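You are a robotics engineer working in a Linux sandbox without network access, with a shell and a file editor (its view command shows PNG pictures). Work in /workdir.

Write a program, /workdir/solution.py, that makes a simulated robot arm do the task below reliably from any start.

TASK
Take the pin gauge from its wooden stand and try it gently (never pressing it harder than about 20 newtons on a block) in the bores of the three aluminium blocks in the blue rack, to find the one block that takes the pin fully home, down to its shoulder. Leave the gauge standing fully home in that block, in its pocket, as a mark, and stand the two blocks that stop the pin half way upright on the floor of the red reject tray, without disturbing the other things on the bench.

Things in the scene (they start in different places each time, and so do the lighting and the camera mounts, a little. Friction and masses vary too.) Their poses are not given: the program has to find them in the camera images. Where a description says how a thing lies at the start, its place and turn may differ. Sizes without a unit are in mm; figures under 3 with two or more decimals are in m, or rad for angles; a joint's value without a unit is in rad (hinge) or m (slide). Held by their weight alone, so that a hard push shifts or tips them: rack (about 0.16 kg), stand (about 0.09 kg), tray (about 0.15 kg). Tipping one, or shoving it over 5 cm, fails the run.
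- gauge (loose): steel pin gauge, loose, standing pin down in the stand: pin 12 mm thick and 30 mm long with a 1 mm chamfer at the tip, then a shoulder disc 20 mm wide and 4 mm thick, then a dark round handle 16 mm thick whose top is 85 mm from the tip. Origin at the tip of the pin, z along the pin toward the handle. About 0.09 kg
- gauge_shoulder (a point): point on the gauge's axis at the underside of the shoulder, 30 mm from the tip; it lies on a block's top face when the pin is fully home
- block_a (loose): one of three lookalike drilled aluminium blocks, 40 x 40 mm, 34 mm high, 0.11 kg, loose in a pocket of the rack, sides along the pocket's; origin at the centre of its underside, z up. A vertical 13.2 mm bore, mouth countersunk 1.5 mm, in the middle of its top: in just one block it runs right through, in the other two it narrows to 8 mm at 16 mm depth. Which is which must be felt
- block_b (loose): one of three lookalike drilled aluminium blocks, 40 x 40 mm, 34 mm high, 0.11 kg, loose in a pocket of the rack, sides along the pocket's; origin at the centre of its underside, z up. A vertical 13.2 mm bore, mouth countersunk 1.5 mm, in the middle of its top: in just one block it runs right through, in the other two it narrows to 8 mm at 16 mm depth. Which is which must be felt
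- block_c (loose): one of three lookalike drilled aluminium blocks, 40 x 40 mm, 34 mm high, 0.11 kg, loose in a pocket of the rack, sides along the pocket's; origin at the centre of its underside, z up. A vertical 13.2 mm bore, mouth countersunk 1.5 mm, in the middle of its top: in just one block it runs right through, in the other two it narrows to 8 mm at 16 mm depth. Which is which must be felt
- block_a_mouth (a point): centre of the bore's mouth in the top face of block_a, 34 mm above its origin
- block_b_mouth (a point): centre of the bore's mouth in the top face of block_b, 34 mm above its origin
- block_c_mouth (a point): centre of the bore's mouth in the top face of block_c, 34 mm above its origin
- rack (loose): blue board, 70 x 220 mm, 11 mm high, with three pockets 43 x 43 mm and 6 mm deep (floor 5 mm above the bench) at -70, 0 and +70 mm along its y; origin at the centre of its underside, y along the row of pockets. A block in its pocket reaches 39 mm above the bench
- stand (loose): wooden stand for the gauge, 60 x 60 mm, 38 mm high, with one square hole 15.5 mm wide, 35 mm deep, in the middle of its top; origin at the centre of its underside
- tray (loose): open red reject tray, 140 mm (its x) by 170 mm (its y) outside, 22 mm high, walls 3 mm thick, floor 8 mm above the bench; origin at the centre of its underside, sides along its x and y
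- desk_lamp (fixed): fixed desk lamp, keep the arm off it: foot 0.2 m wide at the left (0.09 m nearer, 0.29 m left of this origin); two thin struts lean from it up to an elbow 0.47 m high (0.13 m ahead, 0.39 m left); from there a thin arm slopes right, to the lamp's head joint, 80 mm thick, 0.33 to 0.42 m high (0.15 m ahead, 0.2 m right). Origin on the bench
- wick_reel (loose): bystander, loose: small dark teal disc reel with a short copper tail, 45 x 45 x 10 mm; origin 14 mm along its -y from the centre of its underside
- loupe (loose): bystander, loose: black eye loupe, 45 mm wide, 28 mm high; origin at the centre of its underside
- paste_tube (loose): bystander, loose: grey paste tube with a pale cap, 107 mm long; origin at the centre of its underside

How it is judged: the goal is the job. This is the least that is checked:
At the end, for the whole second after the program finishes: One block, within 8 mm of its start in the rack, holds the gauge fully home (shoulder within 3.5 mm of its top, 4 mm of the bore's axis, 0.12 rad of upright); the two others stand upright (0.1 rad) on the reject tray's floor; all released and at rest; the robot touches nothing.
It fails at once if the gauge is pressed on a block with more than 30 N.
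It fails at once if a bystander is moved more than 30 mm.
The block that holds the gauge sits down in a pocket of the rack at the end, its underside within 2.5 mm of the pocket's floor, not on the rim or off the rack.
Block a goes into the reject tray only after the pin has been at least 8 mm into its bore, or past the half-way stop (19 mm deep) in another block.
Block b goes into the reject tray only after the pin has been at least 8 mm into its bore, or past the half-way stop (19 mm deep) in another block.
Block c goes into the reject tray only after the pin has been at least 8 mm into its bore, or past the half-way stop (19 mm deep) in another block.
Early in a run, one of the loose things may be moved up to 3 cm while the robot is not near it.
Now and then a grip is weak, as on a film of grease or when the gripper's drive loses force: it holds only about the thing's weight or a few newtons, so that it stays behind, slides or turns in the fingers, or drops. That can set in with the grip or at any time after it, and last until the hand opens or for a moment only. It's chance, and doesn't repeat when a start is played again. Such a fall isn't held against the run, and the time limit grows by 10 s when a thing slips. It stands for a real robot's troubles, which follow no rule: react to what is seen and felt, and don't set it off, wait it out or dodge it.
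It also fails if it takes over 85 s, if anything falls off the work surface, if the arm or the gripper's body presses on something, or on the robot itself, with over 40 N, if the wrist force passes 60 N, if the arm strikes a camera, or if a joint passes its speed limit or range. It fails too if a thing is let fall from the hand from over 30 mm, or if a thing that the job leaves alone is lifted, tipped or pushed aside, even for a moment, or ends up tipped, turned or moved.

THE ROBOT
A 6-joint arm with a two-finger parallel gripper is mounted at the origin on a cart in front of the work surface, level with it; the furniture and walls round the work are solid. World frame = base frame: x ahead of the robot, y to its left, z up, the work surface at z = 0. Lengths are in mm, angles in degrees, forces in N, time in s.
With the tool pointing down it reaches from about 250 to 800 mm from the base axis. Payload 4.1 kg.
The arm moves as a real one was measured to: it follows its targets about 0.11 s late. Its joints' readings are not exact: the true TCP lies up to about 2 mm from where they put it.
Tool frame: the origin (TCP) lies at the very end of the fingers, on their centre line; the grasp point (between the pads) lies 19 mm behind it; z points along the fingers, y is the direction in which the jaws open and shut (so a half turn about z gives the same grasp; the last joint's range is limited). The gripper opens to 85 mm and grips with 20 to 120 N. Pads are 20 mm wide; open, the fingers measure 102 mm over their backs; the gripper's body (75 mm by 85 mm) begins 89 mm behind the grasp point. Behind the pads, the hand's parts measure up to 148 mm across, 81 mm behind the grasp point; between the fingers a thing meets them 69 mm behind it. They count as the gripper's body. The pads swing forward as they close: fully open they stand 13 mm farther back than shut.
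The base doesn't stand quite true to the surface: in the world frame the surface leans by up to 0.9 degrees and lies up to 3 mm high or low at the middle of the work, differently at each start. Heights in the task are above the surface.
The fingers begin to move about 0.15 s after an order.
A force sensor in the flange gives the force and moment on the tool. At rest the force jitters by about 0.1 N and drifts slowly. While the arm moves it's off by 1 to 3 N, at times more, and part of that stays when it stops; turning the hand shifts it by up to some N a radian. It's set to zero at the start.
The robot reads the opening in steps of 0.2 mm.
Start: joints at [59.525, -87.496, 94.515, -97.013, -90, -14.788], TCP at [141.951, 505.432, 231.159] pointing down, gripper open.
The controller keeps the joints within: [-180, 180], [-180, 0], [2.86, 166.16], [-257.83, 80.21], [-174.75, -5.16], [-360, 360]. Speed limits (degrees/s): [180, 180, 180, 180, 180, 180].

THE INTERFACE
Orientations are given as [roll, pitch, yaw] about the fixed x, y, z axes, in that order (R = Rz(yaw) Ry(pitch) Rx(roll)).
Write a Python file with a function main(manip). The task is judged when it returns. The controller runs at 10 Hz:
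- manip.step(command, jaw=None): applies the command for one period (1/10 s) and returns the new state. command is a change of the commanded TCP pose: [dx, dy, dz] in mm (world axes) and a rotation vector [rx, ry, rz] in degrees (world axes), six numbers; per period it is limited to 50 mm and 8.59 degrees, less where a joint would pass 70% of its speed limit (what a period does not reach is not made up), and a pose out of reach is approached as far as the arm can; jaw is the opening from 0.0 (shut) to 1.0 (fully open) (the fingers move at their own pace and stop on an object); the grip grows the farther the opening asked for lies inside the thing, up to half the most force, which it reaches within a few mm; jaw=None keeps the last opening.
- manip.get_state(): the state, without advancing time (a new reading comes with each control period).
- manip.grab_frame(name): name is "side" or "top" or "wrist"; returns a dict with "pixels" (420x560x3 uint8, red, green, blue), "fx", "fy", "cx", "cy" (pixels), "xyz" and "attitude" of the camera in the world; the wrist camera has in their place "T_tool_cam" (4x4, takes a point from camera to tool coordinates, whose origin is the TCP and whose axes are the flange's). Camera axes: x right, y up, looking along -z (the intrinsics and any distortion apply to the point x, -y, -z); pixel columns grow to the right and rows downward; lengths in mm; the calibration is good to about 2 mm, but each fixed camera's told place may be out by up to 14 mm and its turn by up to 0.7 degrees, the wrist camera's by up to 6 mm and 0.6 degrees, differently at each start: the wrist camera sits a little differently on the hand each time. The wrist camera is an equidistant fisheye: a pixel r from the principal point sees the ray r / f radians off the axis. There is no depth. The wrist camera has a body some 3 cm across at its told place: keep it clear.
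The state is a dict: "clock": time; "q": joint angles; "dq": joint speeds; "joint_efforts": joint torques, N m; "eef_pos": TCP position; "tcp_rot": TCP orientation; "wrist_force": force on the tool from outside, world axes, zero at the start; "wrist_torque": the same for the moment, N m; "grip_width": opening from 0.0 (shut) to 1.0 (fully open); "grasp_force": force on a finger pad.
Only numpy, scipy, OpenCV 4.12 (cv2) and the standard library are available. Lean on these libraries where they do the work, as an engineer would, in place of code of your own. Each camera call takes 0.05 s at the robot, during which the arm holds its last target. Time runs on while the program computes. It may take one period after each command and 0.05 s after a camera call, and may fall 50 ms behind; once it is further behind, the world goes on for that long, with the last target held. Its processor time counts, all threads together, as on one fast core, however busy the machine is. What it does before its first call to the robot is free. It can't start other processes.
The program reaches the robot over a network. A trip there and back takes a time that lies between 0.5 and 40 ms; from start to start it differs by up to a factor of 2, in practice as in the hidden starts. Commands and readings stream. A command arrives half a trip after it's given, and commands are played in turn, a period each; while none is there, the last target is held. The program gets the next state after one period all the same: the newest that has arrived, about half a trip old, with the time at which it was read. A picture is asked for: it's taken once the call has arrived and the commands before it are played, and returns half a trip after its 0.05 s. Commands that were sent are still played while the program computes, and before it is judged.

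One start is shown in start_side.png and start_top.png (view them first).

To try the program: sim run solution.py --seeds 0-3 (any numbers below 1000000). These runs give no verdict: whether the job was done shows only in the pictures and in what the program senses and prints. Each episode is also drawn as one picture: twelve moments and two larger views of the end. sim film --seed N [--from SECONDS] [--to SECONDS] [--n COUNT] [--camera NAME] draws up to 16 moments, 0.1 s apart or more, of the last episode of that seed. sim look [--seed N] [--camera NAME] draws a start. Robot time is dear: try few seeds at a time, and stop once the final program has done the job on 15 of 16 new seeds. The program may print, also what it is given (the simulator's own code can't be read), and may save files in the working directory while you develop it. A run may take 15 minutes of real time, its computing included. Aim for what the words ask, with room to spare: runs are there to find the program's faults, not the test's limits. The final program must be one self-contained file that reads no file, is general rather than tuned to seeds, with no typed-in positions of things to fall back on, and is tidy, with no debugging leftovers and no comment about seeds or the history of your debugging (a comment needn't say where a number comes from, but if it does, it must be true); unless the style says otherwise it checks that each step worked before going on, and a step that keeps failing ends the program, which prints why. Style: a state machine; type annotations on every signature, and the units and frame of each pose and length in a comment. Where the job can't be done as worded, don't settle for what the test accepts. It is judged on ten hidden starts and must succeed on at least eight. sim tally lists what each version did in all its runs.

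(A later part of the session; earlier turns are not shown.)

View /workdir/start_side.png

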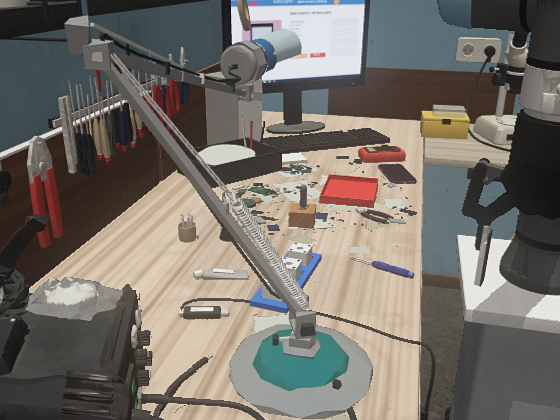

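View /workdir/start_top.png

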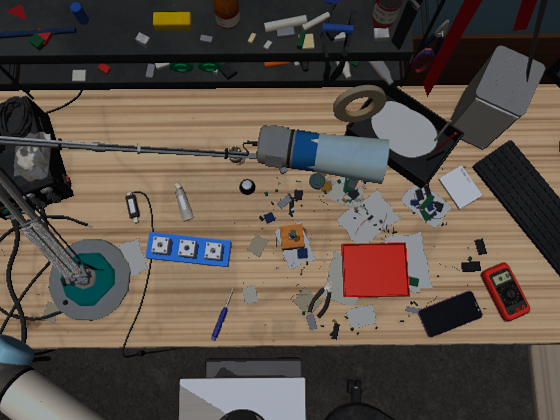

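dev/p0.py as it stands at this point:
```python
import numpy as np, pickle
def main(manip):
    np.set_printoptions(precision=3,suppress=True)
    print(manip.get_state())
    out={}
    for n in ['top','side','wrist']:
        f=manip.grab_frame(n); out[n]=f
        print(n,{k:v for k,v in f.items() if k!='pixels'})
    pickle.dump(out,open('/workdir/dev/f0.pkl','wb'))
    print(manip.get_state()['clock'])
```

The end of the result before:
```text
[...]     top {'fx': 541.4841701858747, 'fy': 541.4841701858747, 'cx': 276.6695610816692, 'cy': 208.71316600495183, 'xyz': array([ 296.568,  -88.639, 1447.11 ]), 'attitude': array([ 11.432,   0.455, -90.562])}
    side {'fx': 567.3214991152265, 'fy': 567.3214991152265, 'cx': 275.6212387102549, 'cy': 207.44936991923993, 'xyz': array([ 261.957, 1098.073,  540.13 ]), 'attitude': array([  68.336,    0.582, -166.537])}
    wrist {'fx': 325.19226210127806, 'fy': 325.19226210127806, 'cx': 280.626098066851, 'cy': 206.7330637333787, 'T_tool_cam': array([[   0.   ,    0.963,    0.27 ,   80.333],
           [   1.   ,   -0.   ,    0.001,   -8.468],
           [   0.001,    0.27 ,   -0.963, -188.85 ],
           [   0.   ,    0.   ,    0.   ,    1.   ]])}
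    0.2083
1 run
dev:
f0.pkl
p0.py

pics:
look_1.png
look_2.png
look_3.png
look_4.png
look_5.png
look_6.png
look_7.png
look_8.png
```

```bash
cd /workdir; cat > dev/p0.py <<'E'
import numpy as np, pickle, os
def main(manip):
    out={n:manip.grab_frame(n) for n in ['top','side','wrist']}
    k=len([f for f in os.listdir('/workdir/dev') if f.startswith('s0_')])
    pickle.dump(out,open('/workdir/dev/s0_%d.pkl'%int(abs(out['top']['xyz'][0]*1000)),'wb'))
E
sim run dev/p0.py --seeds 0-11 | grep -c ran; ls dev
cat > dev/geo.py <<'E'
import numpy as np,cv2,pickle,glob
from scipy.spatial.transform import Rotation as R
def ray(f,u,v):
    d=np.array([(u-f['cx'])/f['fx'],-(v-f['cy'])/f['fy'],-1]); return R.from_euler('xyz',f['attitude'],degrees=True).apply(d)
def hit(f,u,v,z):
    d=ray(f,u,v); return f['xyz']+d*(z-f['xyz'][2])/d[2]
if __name__=='__main__':
  np.set_printoptions(precision=0,suppress=True)
  for p in sorted(glob.glob('dev/s0_*')):
    F=pickle.load(open(p,'rb'));f=F['top'];h=cv2.cvtColor(f['pixels'],cv2.COLOR_RGB2HSV)
    s=''
    for nm,m,z in [('red',((h[...,0]<5)|(h[...,0]>175))&(h[...,1]>180)&(h[...,2]>70),15),('blue',(h[...,0]>100)&(h[...,0]<116)&(h[...,1]>150)&(h[...,2]>90),11)]:
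        cs,_=cv2.findContours(m.astype('u1'),0,1)
        for c in sorted(cs,key=cv2.contourArea)[::-1][:2]:
            P=np.array([hit(f,*q,z if (nm=='red' or c[:,0,0].mean()<280) else 380)[:2] for q in c[:,0]],'f4'); r=cv2.minAreaRect(P); s+=f' {nm} {np.array(r[0])} {np.array(r[1])} {r[2]:.0f}|'
    print(p[7:],s)
E
python3 dev/geo.py
```

```text
12
f0.pkl
p0.py
s0_255032.pkl
s0_267243.pkl
s0_271920.pkl
s0_273150.pkl
s0_275316.pkl
s0_275479.pkl
s0_284249.pkl
s0_286778.pkl
s0_295020.pkl
s0_296568.pkl
s0_302491.pkl
s0_303896.pkl
255032.pkl  red [ 408. -352.] [171. 140.] 84| red [ 344. -685.] [140.  80.] 22| blue [448.  70.] [218.  69.] 69| blue [ 620. -151.] [47. 53.] 81|
267243.pkl  red [ 529. -350.] [140. 168.] 6| red [ 354. -681.] [138.  73.] 21| blue [506.  73.] [218.  69.] 79| blue [ 628. -159.] [47. 58.] 81|
271920.pkl  red [ 538. -384.] [171. 144.] 82| red [ 361. -699.] [140.  78.] 22| blue [497.  32.] [219.  68.] 89| blue [ 628. -163.] [48. 62.] 82|
273150.pkl  red [ 484. -350.] [142. 171.] 2| red [ 358. -696.] [140.  78.] 22| blue [438.  80.] [ 70. 219.] 3| blue [ 635. -161.] [48. 59.] 84|
275316.pkl  red [ 505. -358.] [171. 140.] 89| red [ 368. -685.] [138.  73.] 22| blue [497. 148.] [220.  70.] 84| blue [ 636. -158.] [48. 47.] 82|
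275479.pkl  red [ 575. -289.] [171. 144.] 83| red [ 369. -681.] [140.  79.] 22| blue [532.  93.] [221.  70.] 79| blue [ 642. -155.] [48. 63.] 81|
284249.pkl  red [ 469. -352.] [141. 171.] 7| red [ 372. -683.] [140.  76.] 22| blue [513.  95.] [ 69. 218.] 12| blue [ 653. -146.] [48. 57.] 80|
286778.pkl  red [ 517. -324.] [171. 141.] 84| red [ 363. -697.] [140.  76.] 23| blue [433.  46.] [219.  69.] 87| blue [ 639. -156.] [47. 57.] 82|
295020.pkl  red [ 510. -322.] [141. 170.] 3| red [ 356. -675.] [139.  79.] 22| blue [484. 122.] [219.  68.] 80| blue [ 632. -153.] [47. 67.] 81|
296568.pkl  red [ 542. -307.] [143. 172.] 3| red [ 361. -685.] [140.  79.] 21| blue [455. 129.] [222.  70.] 78| blue [ 641. -158.] [48. 64.] 81|
302491.pkl  red [ 513. -352.] [170. 139.] 87| red [ 343. -679.] [139.  76.] 22| blue [433. 149.] [218.  69.] 83| blue [ 621. -149.] [47. 64.] 81|
303896.pkl  red [ 445. -373.] [141. 172.] 8| red [ 350. -665.] [139.  73.] 22| blue [508. 198.] [ 69. 218.] 18| blue [ 630. -138.] [47. 50.] 82|
```

```bash
cd /workdir; cat > dev/p1.py <<'E'
import numpy as np, pickle, cv2
from scipy.spatial.transform import Rotation as R
def ray(f,u,v):
    d=np.array([(u-f['cx'])/f['fx'],-(v-f['cy'])/f['fy'],-1]); return R.from_euler('xyz',f['attitude'],degrees=True).apply(d)
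def hit(f,u,v,z):
    d=ray(f,u,v); return f['xyz']+d*(z-f['xyz'][2])/d[2]
def main(manip):
    np.set_printoptions(precision=2,suppress=True,linewidth=200)
    f=manip.grab_frame('top');h=cv2.cvtColor(f['pixels'],cv2.COLOR_RGB2HSV)
    def big(m,z):
        c=max(cv2.findContours(m.astype('u1'),0,1)[0],key=cv2.contourArea)
        return np.array(cv2.minAreaRect(np.array([hit(f,*q,z)[:2] for q in c[:,0]],'f4'))[0])
    tray=big(((h[...,0]<5)|(h[...,0]>175))&(h[...,1]>180)&(h[...,2]>70),15)
    rack=big((h[...,0]>100)&(h[...,0]<116)&(h[...,1]>150)&(h[...,2]>90),11)
    stand=big((h[...,0]>8)&(h[...,0]<18)&(h[...,1]>170)&(h[...,2]>90),38)
    print(tray,rack,stand)
    s=manip.get_state(); cur=np.r_[s['eef_pos'],s['tcp_rot'][2]]
    log=[];fr=[('top',f,s)]
    def go(p,T,jaw=None):
        nonlocal cur
        p=np.array(p,float);n=int(T*10);a=cur.copy()
        for i in range(1,n+1):
            t=i/n;q=a+(p-a)*(t*t*(3-2*t));d=q-cur;cur=q
            log.append((cur,manip.step([*d[:3],0,0,d[3]],jaw)))
        for i in range(5): log.append((cur,manip.step([0]*6,jaw)))
        g=manip.grab_frame('wrist');s=manip.get_state();fr.append(('wrist',g,s))
        print(s['clock'],cur,s['eef_pos']-cur[:3],s['tcp_rot'],s['wrist_force'],s['grip_width'])
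    go([*rack,130,90],2)
    go([*rack,60,90],0.8)
    go([*stand,130,90],1.5)
    go([stand[0],stand[1]+60,130,-90],3.4)
    go([*stand,110,-90],0.8)
    go([tray[0]-60,tray[1]+30,130,-90],1.2)
    go([*rack,130,-90],2,0.5)
    go([*rack,60,-90],1,0.0)
    pickle.dump((fr,log),open('/workdir/dev/p1_%d.pkl'%int(f['xyz'][0]*1000),'wb'))
E
sim run dev/p1.py --seeds 0-1; ls dev pics
```

```text
seed 0: ran (18.7 s)
  peaks (forces smoothed over 0.04 s; joint_speed as a share of its limit): {'wrist_N': 0.89, 'joint_speed': 0.46}
  printed:
    [ 542.29 -306.69] [455.08 128.58] [437.01 -94.22]
    2.65 [455.08 128.58 130.    90.  ] [-0.    0.   -0.01] [-180.    0.   90.] [-3.    0.9  -0.69] 0.9988992974238876
    4.025 [455.08 128.58  60.    90.  ] [-0. -0. -0.] [-180.      0.01   90.  ] [-2.7   0.15 -0.69] 0.9988992974238876
    6.1 [437.01 -94.22 130.    90.  ] [0. 0. 0.] [-180.      0.01   90.  ] [-2.25  0.81 -0.33] 0.9988992974238876
    10.075 [437.01 -34.22 130.   -90.  ] [ 0. -0. -0.] [-180.      0.01  -90.  ] [ -1.55 -17.23   0.21] 0.9988992974238876
    11.4583 [437.01 -94.22 110.   -90.  ] [ 0.   -0.01 -0.  ] [-180.      0.01  -90.  ] [ -1.04 -16.04  -0.71] 0.9988992974238876
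    13.2417 [ 482.29 -276.69  130.    -90.  ] [-0.   -0.   -0.01] [-180.      0.01  -90.  ] [ -0.57 -15.91   0.02] 0.9988992974238876
    15.8167 [455.08 128.58 130.   -90.  ] [-0.   -0.01 -0.01] [-180.      0.01  -90.  ] [ -1.41 -16.7   -0.49] 0.4994496487119438
    17.3917 [455.08 128.58  60.   -90.  ] [-0. -0. -0.] [-180.      0.01  -90.  ] [ -0.61 -16.76   0.47] 0.0
seed 1: ran (18.73 s)
  peaks (forces smoothed over 0.04 s; joint_speed as a share of its limit): {'wrist_N': 1.08, 'joint_speed': 0.45}
  printed:
    [ 445.   -373.31] [508.16 198.13] [ 466.12 -159.68]
    2.65 [508.16 198.13 130.    90.  ] [-0.01  0.   -0.02] [-180.      0.01   90.  ] [ 0.85  2.32 -0.25] 0.9988992974238876
    4.025 [508.16 198.13  60.    90.  ] [ 0.    0.01 -0.01] [-180.      0.01   90.  ] [ 1.17  1.73 -0.48] 0.9988992974238876
    6.1083 [ 466.12 -159.68  130.     90.  ] [-0.    0.01 -0.01] [-180.      0.01   90.  ] [0.87 1.54 0.32] 0.9988992974238876
    10.0917 [466.12 -99.68 130.   -90.  ] [ 0.  0. -0.] [-180.      0.01  -90.  ] [-7.43  8.27  0.63] 0.9988992974238876
    11.475 [ 466.12 -159.68  110.    -90.  ] [-0. -0. -0.] [-180.      0.01  -90.  ] [-7.23  8.31 -0.22] 0.9988992974238876
    13.2583 [ 385.   -343.31  130.    -90.  ] [ 0. -0. -0.] [-180.    0.  -90.] [-7.1   8.41 -0.16] 0.9988992974238876
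    15.8417 [508.16 198.13 130.   -90.  ] [0.   0.01 0.  ] [-180.      0.01  -90.  ] [-7.37  7.34 -0.14] 0.4994496487119438
    17.425 [508.16 198.13  60.   -90.  ] [-0.   -0.01 -0.  ] [-180.    0.  -90.] [-7.7   8.08  0.32] 0.0
seed 0 drawn, picture: /workdir/pics/film_15_0.png
seed 1 drawn, picture: /workdir/pics/film_15_1.png
2 run
dev:
f0.pkl
geo.py
p0.py
p1.py
p1_296568.pkl
p1_303896.pkl
s0_255032.pkl
s0_267243.pkl
s0_271920.pkl
s0_273150.pkl
s0_275316.pkl
s0_275479.pkl
s0_284249.pkl
s0_286778.pkl
s0_295020.pkl
s0_296568.pkl
s0_302491.pkl
s0_303896.pkl

pics:
film_15_0.png
film_15_1.png
look_1.png
look_2.png
look_3.png
look_4.png
look_5.png
look_6.png
look_7.png
look_8.png
```

```bash
cd /workdir; python3 -c "
import cv2,numpy as np,pickle
for k,p in enumerate(['296568','303896']):
  fr,log=pickle.load(open(f'dev/p1_{p}.pkl','rb'))
  I=[f[1]['pixels'][...,::-1] for f in fr]
  print(fr[1][1]['T_tool_cam'],fr[1][1]['fx'],fr[1][1]['cx'],fr[1][1]['cy'])
  cv2.imwrite(f'm{k}.png',np.vstack([np.hstack(I[i:i+3]) for i in (0,3,6)]))
np.set_printoptions(precision=2,suppress=True,linewidth=200)
for c,s in log[:40]: print(s['clock'],c,s['eef_pos']-c[:3],s['wrist_force'])
"
```

View /workdir/m0.png

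View /workdir/m1.png

View /workdir/pics/film_15_0.png

```text
[[ 2.12305022e-04  9.62726031e-01  2.70478363e-01  8.03332648e+01]
 [ 9.99999777e-01 -3.75659509e-04  5.52178042e-04 -8.46761739e+00]
 [ 6.33203944e-04  2.70478186e-01 -9.62725896e-01 -1.88849958e+02]
 [ 0.00000000e+00  0.00000000e+00  0.00000000e+00  1.00000000e+00]] 325.19226210127806 280.626098066851 206.7330637333787
[[ 2.12305022e-04  9.62726031e-01  2.70478363e-01  8.03331608e+01]
 [ 9.99999777e-01 -3.75659509e-04  5.52178042e-04 -8.46573467e+00]
 [ 6.33203944e-04  2.70478186e-01 -9.62725896e-01 -1.88854168e+02]
 [ 0.00000000e+00  0.00000000e+00  0.00000000e+00  1.00000000e+00]] 325.19226210127806 280.626098066851 206.7330637333787
0.1667 [144.61 503.2  230.43  74.43] [-2.42  2.06  0.69] [-0.43  0.89  0.41]
0.2667 [152.2  496.83 228.33  74.75] [-7.86  6.59  2.13] [-0.53  1.9  -0.18]
0.3667 [164.2  486.76 225.02  75.27] [-13.59  11.48   3.77] [-0.7   0.88 -0.27]
0.4667 [180.04 473.47 220.64  75.94] [-18.73  15.89   5.22] [-0.18  1.39  0.75]
0.5667 [199.17 457.41 215.35  76.76] [-23.15  19.73   6.47] [0.6  1.71 1.28]
0.6667 [221.05 439.05 209.31  77.7 ] [-26.87  23.01   7.54] [-0.54  1.33 -0.75]
0.7667 [245.13 418.85 202.66  78.73] [-29.89  25.68   8.41] [0.56 1.85 0.12]
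0.8667 [270.85 397.26 195.55  79.83] [-32.2   27.76   9.07] [-0.15  1.39 -0.52]
0.9667 [297.68 374.75 188.14  80.98] [-33.83  29.23   9.52] [0.56 1.28 0.28]
1.0667 [325.05 351.78 180.58  82.16] [-34.78  30.11   9.79] [-0.15  0.82 -0.14]
1.1667 [352.43 328.81 173.02  83.33] [-35.02  30.36   9.83] [-0.17  1.11 -0.55]
1.2667 [379.25 306.3  165.61  84.48] [-34.59  30.     9.71] [0.57 1.21 0.43]
1.3667 [404.98 284.71 158.5   85.58] [-33.44  29.     9.42] [1.28 1.44 1.2 ]
1.4667 [429.06 264.51 151.85  86.61] [-31.61  27.37   8.9 ] [ 1.82  1.5  -0.76]
1.5667 [450.94 246.14 145.81  87.55] [-29.06  25.1    8.17] [ 1.    1.31 -0.94]
1.6667 [470.07 230.09 140.52  88.37] [-25.8   22.22   7.24] [ 0.59  1.65 -0.63]
1.7667 [485.91 216.8  136.15  89.05] [-21.81  18.72   6.12] [ 0.95  1.46 -0.51]
1.8667 [497.9  206.73 132.83  89.56] [-17.13  14.63   4.76] [1.52 1.37 1.39]
1.9667 [505.5  200.36 130.73  89.89] [-11.73   9.94   3.21] [1.59 2.48 0.22]
2.0667 [508.16 198.13 130.    90.  ] [-5.6   4.68  1.45] [ 1.25  0.49 -0.92]
2.1667 [508.16 198.13 130.    90.  ] [-1.34  1.06  0.29] [ 1.22  1.59 -1.02]
2.2667 [508.16 198.13 130.    90.  ] [-0.22  0.11 -0.02] [ 1.52  1.68 -0.09]
2.3667 [508.16 198.13 130.    90.  ] [-0.03  0.   -0.02] [ 1.3   1.81 -0.51]
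2.4667 [508.16 198.13 130.    90.  ] [ 0. -0. -0.] [ 0.98  1.92 -0.32]
2.5667 [508.16 198.13 130.    90.  ] [ 0. -0. -0.] [ 0.74  2.24 -0.57]
2.75 [508.16 198.13 126.99  90.  ] [0.05 0.01 2.81] [ 1.29  1.92 -0.07]
2.85 [508.16 198.13 119.06  90.  ] [0.11 0.02 8.33] [1.37 1.6  1.06]
2.95 [508.16 198.13 107.85  90.  ] [ 0.18  0.03 13.12] [0.42 1.34 1.11]
3.05 [508.16 198.13  95.    90.  ] [ 0.17  0.04 15.87] [1.59 1.04 0.34]
3.15 [508.16 198.13  82.15  90.  ] [ 0.15  0.03 16.58] [1.72 1.84 0.45]
3.25 [508.16 198.13  70.94  90.  ] [ 0.08  0.02 15.13] [ 2.37  1.89 -0.93]
3.35 [508.16 198.13  63.01  90.  ] [-0.    0.   11.55] [ 0.72  0.92 -0.45]
3.45 [508.16 198.13  60.    90.  ] [-0.11 -0.02  5.85] [ 1.24  1.88 -0.01]
3.55 [508.16 198.13  60.    90.  ] [-0.1  -0.02  1.36] [ 2.33  2.46 -0.96]
3.65 [508.16 198.13  60.    90.  ] [-0.09 -0.02  0.13] [ 1.6   1.7  -0.46]
3.75 [508.16 198.13  60.    90.  ] [-0.02 -0.    0.  ] [ 1.95  1.87 -0.58]
3.85 [508.16 198.13  60.    90.  ] [-0.  0. -0.] [ 1.68  2.16 -0.53]
3.95 [508.16 198.13  60.    90.  ] [-0.01 -0.   -0.01] [ 1.73  1.88 -0.47]
4.125 [507.62 193.57  60.89  90.  ] [ 0.48  4.21 -0.84] [ 1.43  1.93 -0.65]
4.225 [506.11 180.74  63.4   90.  ] [ 1.43 13.29 -2.69] [ 1.61  2.64 -0.9 ]
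```

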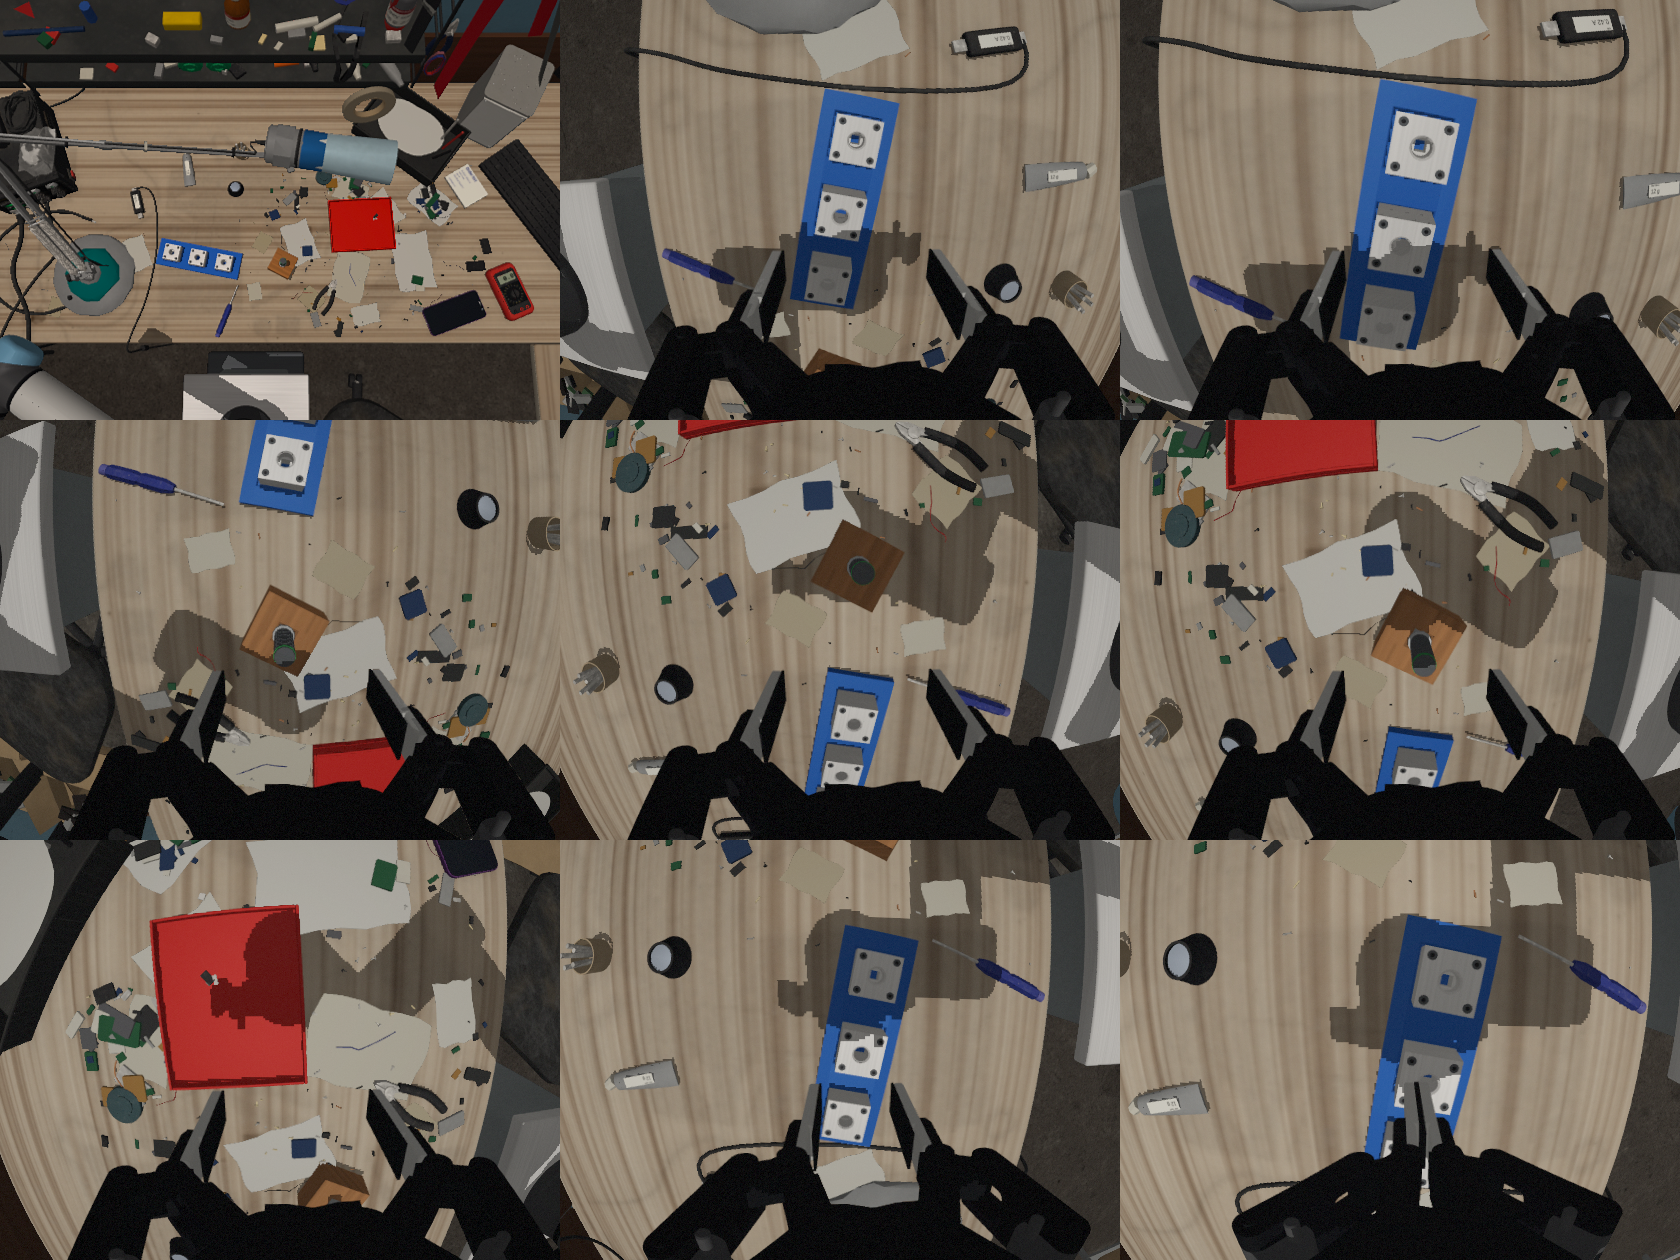

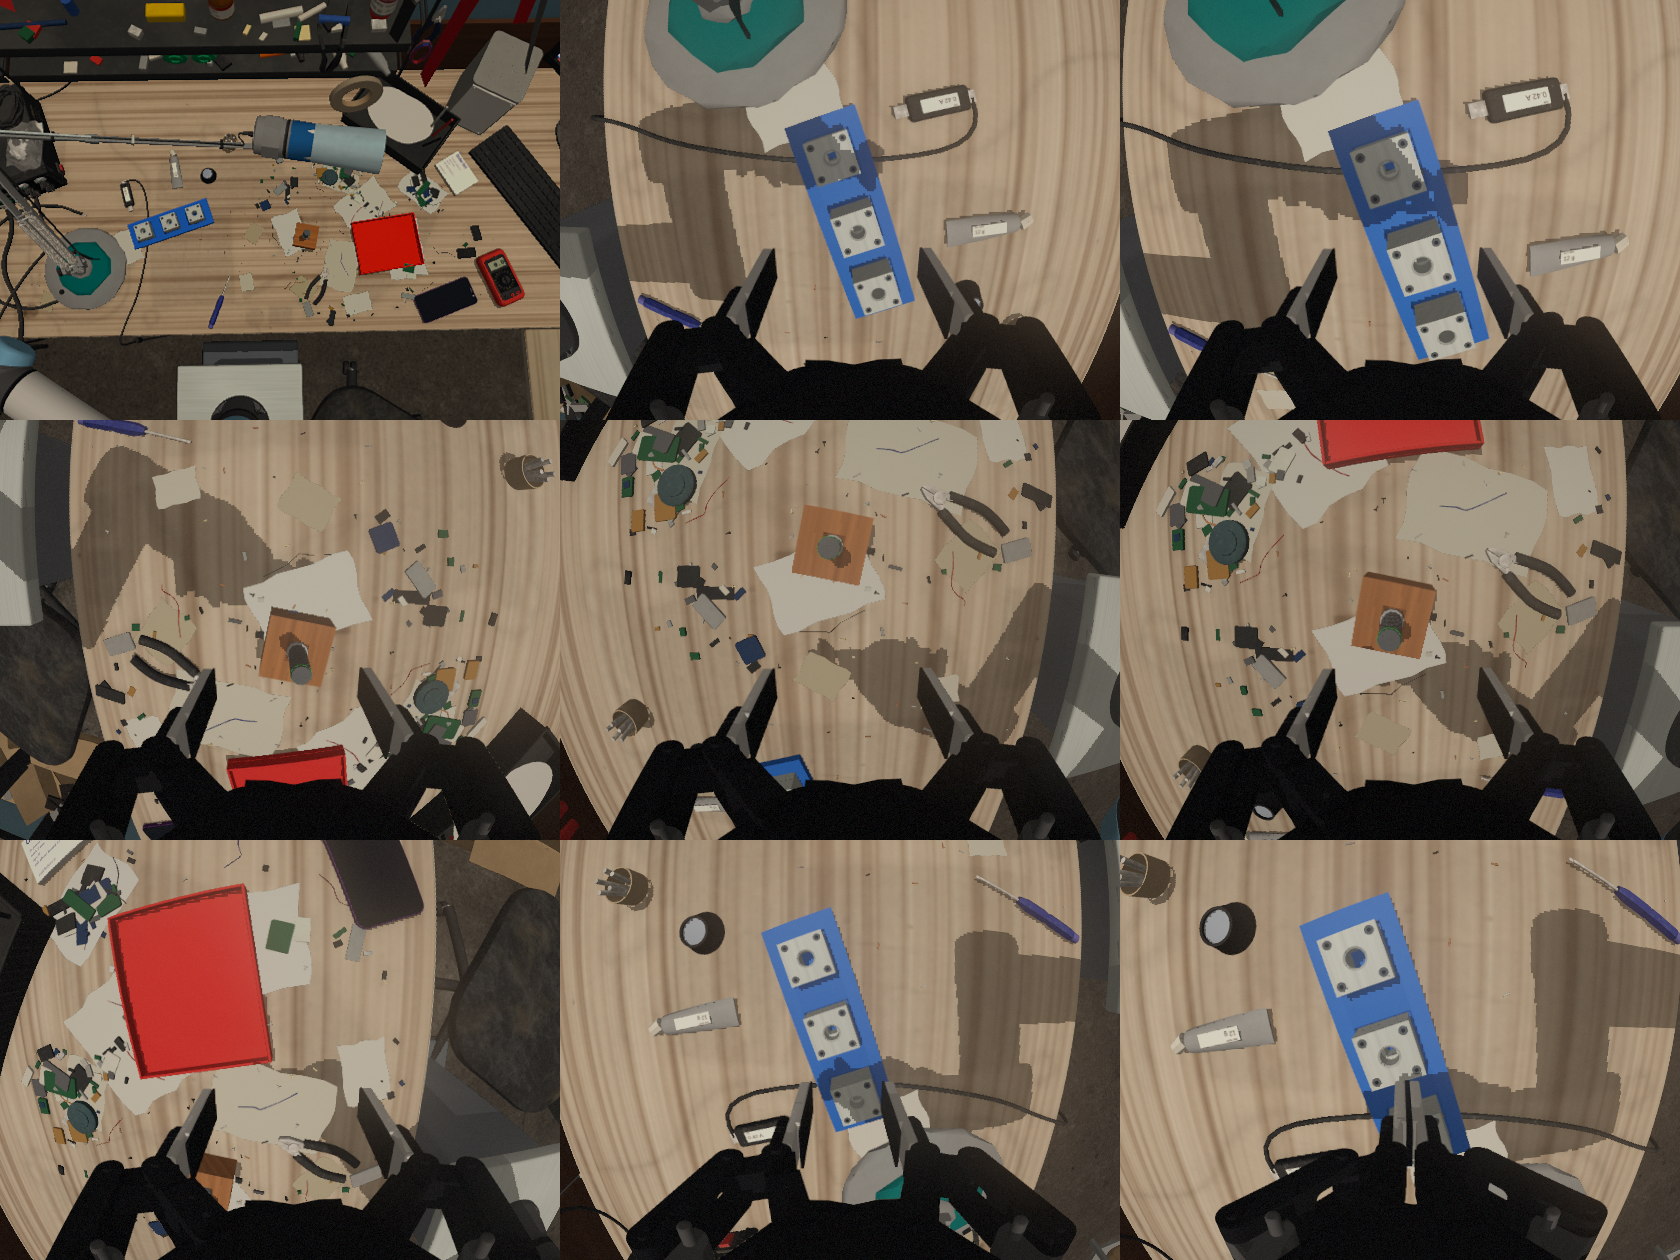

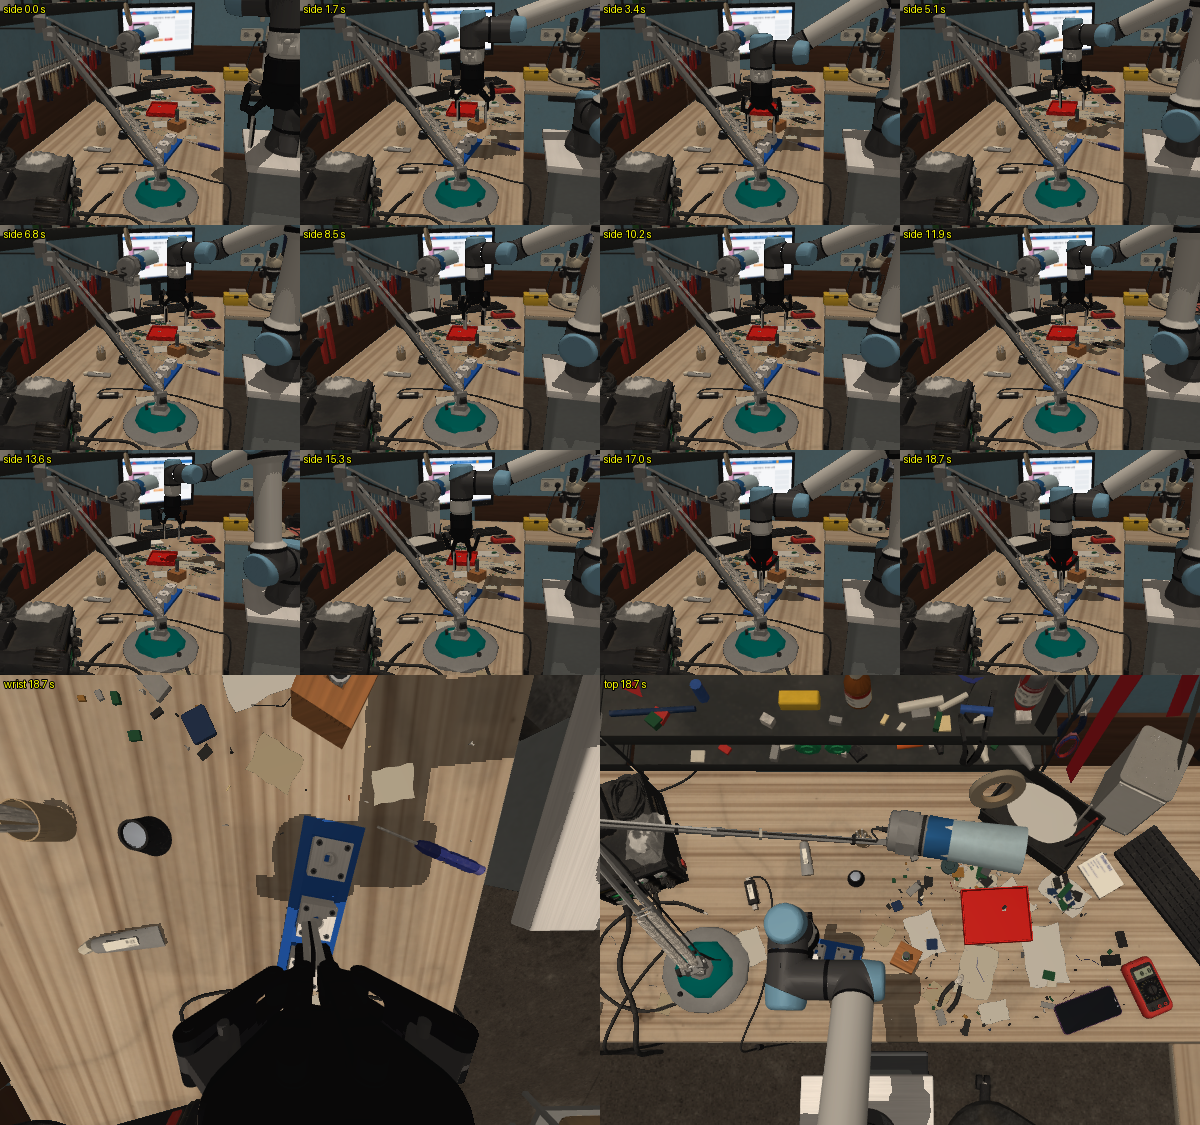

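```bash
cd /workdir; python3 -c "
import cv2,numpy as np,pickle
A=pickle.load(open('dev/p1_296568.pkl','rb'))[0];B=pickle.load(open('dev/p1_303896.pkl','rb'))[0]
def c(fr,i,u,v): return cv2.resize(fr[i][1]['pixels'][v-50:v+50,u-50:u+50,::-1],None,fx=4,fy=4,interpolation=cv2.INTER_NEAREST)
T=[c(A,2,302,146),c(A,2,282,245),c(A,8,328,140),c(B,2,268,168),c(A,3,285,210),c(A,4,298,145),c(A,5,298,220),c(B,3,297,230),c(B,4,272,125),c(B,5,272,200),c(A,8,300,270),c(B,8,288,265)]
cv2.imwrite('m.png',np.vstack([np.hstack(T[i:i+4]) for i in (0,4,8)]))
"
```

View /workdir/m.png

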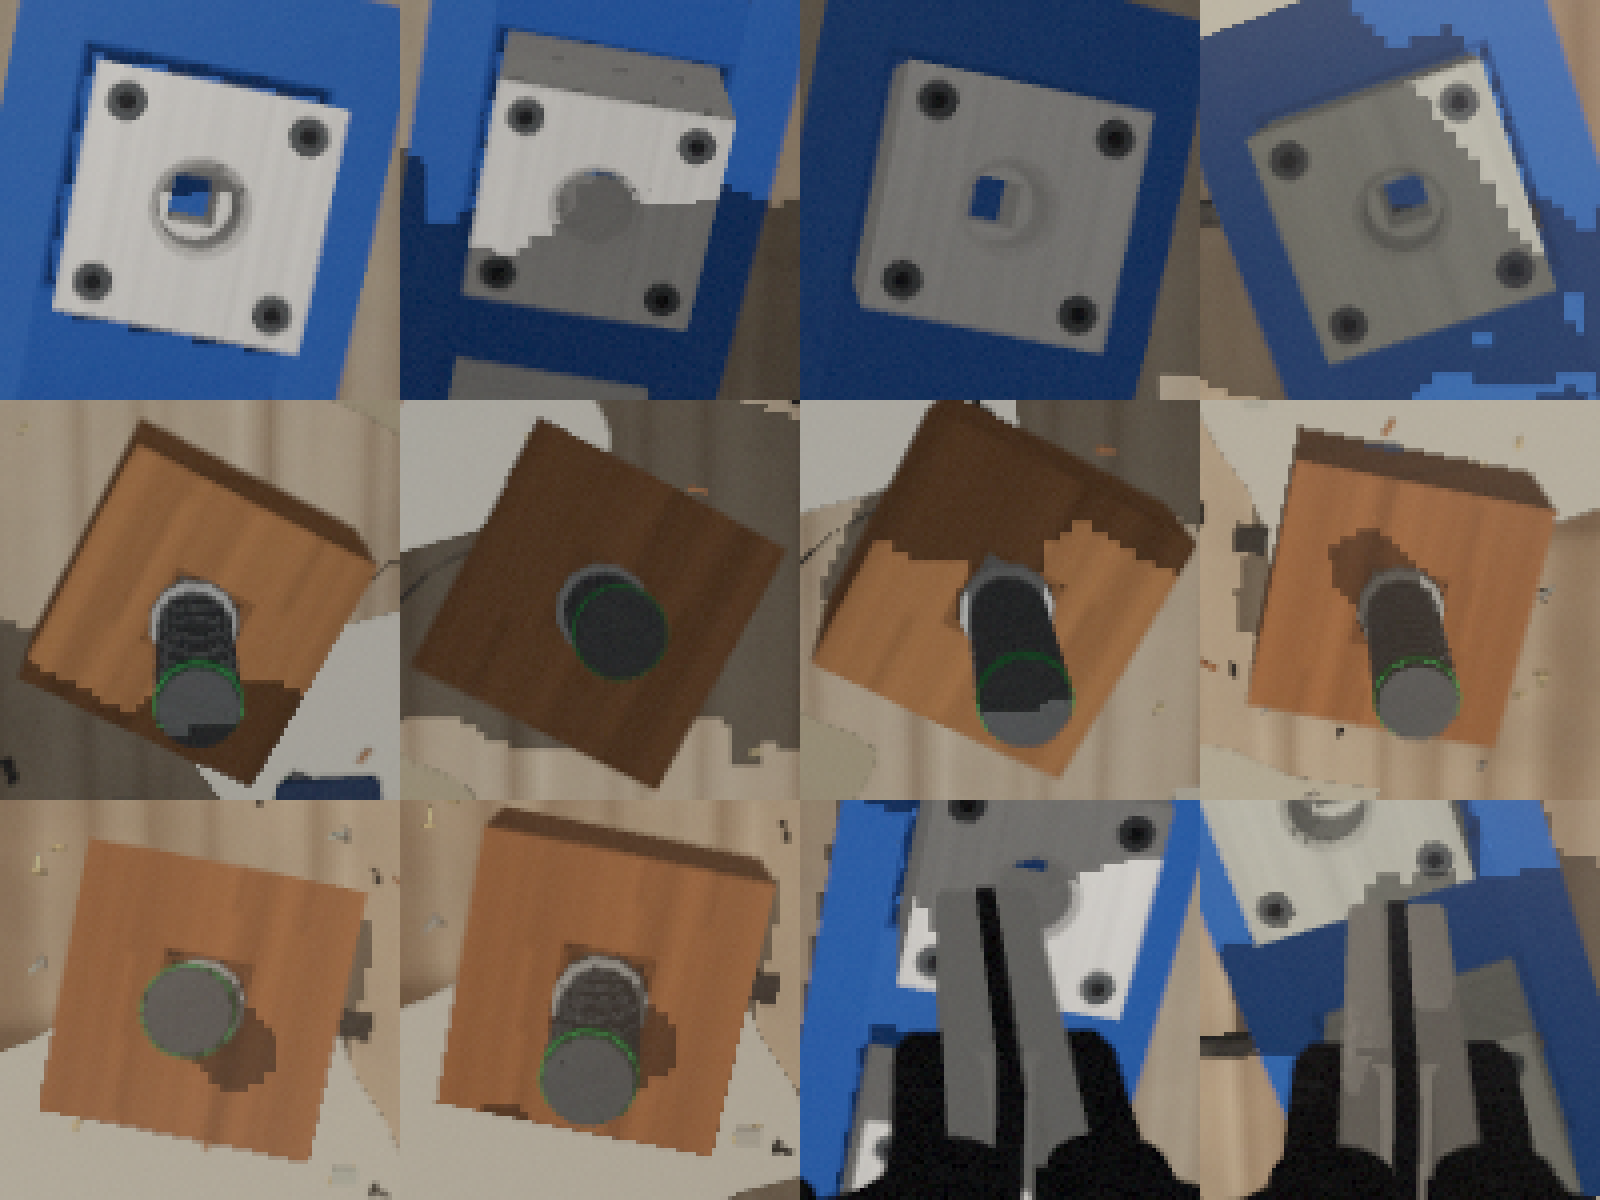

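```bash
cd /workdir; cat > dev/off1.py <<'E'
import numpy as np,cv2,pickle,time,itertools
from scipy.spatial.transform import Rotation as R
from scipy.optimize import least_squares
from geo import ray
np.set_printoptions(precision=2,suppress=True,linewidth=200)
class V:
    def __init__(s,f,st):
        s.f=f;s.Rt=R.from_euler('xyz',st['tcp_rot'],degrees=True).as_matrix();s.pt=st['eef_pos'];s.img=f['pixels']
    def pose(s,c):
        T=s.f['T_tool_cam'];return s.Rt@T[:3,:3]@R.from_rotvec(np.radians(c[3:6])).as_matrix(), s.pt+s.Rt@(T[:3,3]+c[:3])
    def proj(s,P,c):
        Rc,pc=s.pose(c);q=(P-pc)@Rc;r=np.hypot(q[...,0],q[...,1])+1e-9;k=np.arctan2(r,-q[...,2])/r*s.f['fx']*(1+c[6]/100)
        return np.stack([s.f['cx']+k*q[...,0],s.f['cy']-k*q[...,1]],-1)
def dots(v,cen,z,c,name=None):
    S=0.5;g=np.arange(-130,130,S);X,Y=np.meshgrid(cen[0]+g[100:-100],cen[1]+g);P=np.dstack([X,Y,X*0+z])
    uv=v.proj(P,c).astype('f4');o=cv2.remap(v.img,uv[...,0],uv[...,1],cv2.INTER_CUBIC,borderValue=(0,0,0))
    L=np.log(o[...,1].astype('f4')+10);B=cv2.GaussianBlur(L,(0,0),1.5)
    k=np.zeros((19,19),'u1');cv2.circle(k,(9,9),8,1,1)
    sc=cv2.erode(B,k)-B
    D=cv2.GaussianBlur(L,(0,0),4)-cv2.GaussianBlur(L,(0,0),2)
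    ys,xs=np.nonzero((D==cv2.dilate(D,np.ones((7,7))))&(sc>0.2))
    pts=[]
    for y,x in zip(ys,xs):
        if min(y,x)<2 or y>=D.shape[0]-2 or x>=D.shape[1]-2: continue
        dx=(D[y,x-1]-D[y,x+1])/(2*(D[y,x-1]+D[y,x+1]-2*D[y,x]));dy=(D[y-1,x]-D[y+1,x])/(2*(D[y-1,x]+D[y+1,x]-2*D[y,x]))
        pts.append(P[y,x]+[dx*S,dy*S,0]);cv2.circle(o,(x,y),8,(255,0,0),1)
    pts=np.array(pts);sq=[]
    for i,j in itertools.combinations(range(len(pts)),2):
        d=(pts[j]-pts[i])/2
        if abs(np.linalg.norm(d)-19.8)>1.5: continue
        m=pts[i]+d;n=np.array([-d[1],d[0],0]);e=[np.linalg.norm(pts-(m+s*n),axis=1) for s in(1,-1)]
        if max(e[0].min(),e[1].min())<1.5 and i<min(e[0].argmin(),e[1].argmin()):
            q=pts[[i,j,e[0].argmin(),e[1].argmin()]];q=q[np.argsort(np.arctan2(*(q-m)[:,1::-1].T))];sq.append(q)
    return sq,o
ims=[]
for p,cen in [('296568',(455,128)),('303896',(508,198))]:
    fr,_=pickle.load(open(f'dev/p1_{p}.pkl','rb'));obs=[];row=[]
    for i in (1,2,3,4,7,8):
        v=V(*fr[i][1:]);t=time.time();sq,o=dots(v,cen,39,np.zeros(7));row.append(o[...,::-1])
        print(i,time.time()-t,[q.mean(0)[:2] for q in sq])
        for q in sq: obs.append((v,int(round((q[:,1].mean()-cen[1])/68))+1,v.proj(q,np.zeros(7)),i))
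    ims.append(np.hstack(row))
    def res(x):
        r=[]
        for v,b,uv,i in obs:
            X,Y,Z,a=x[8+4*b:12+4*b];an=a+np.radians([-135,-45,45,135])
            r.append((v.proj(np.c_[X+x[7]*np.cos(an),Y+x[7]*np.sin(an),[Z]*4],x[:7])-uv).ravel())
        return np.r_[np.concatenate(r)/0.2,x[:7]/[4,4,4,.5,.5,.5,1]]
    x0=np.r_[np.zeros(7),19.8,np.ravel([[cen[0],cen[1]+70*k,39,0] for k in(-1,0,1)])]
    s=least_squares(res,x0);print(s.x[:8],'\n',s.x[8:].reshape(3,4));print('sd',np.sqrt(np.diag(np.linalg.inv(s.jac.T@s.jac))))
    for o,r in zip(obs,s.fun[:-7].reshape(-1,8)*.2): print(o[3],o[1],r)
cv2.imwrite('m.png',np.vstack(ims))
F=pickle.load(open('dev/f0.pkl','rb'))
cv2.imwrite('m0.png',cv2.resize(np.hstack([F['top']['pixels'][90:220,220:420],F['side']['pixels'][0:130,170:370]])[...,::-1],None,fx=4,fy=4,interpolation=cv2.INTER_CUBIC))
E
PYTHONPATH=dev python3 dev/off1.py
```

View /workdir/m.png

View /workdir/m0.png

```text
Traceback (most recent call last):
  File "/workdir/dev/off1.py", line 1, in <module>
    import numpy as np,cv2,pickle,time,itertools
ModuleNotFoundError: No module named 'cv2'
```

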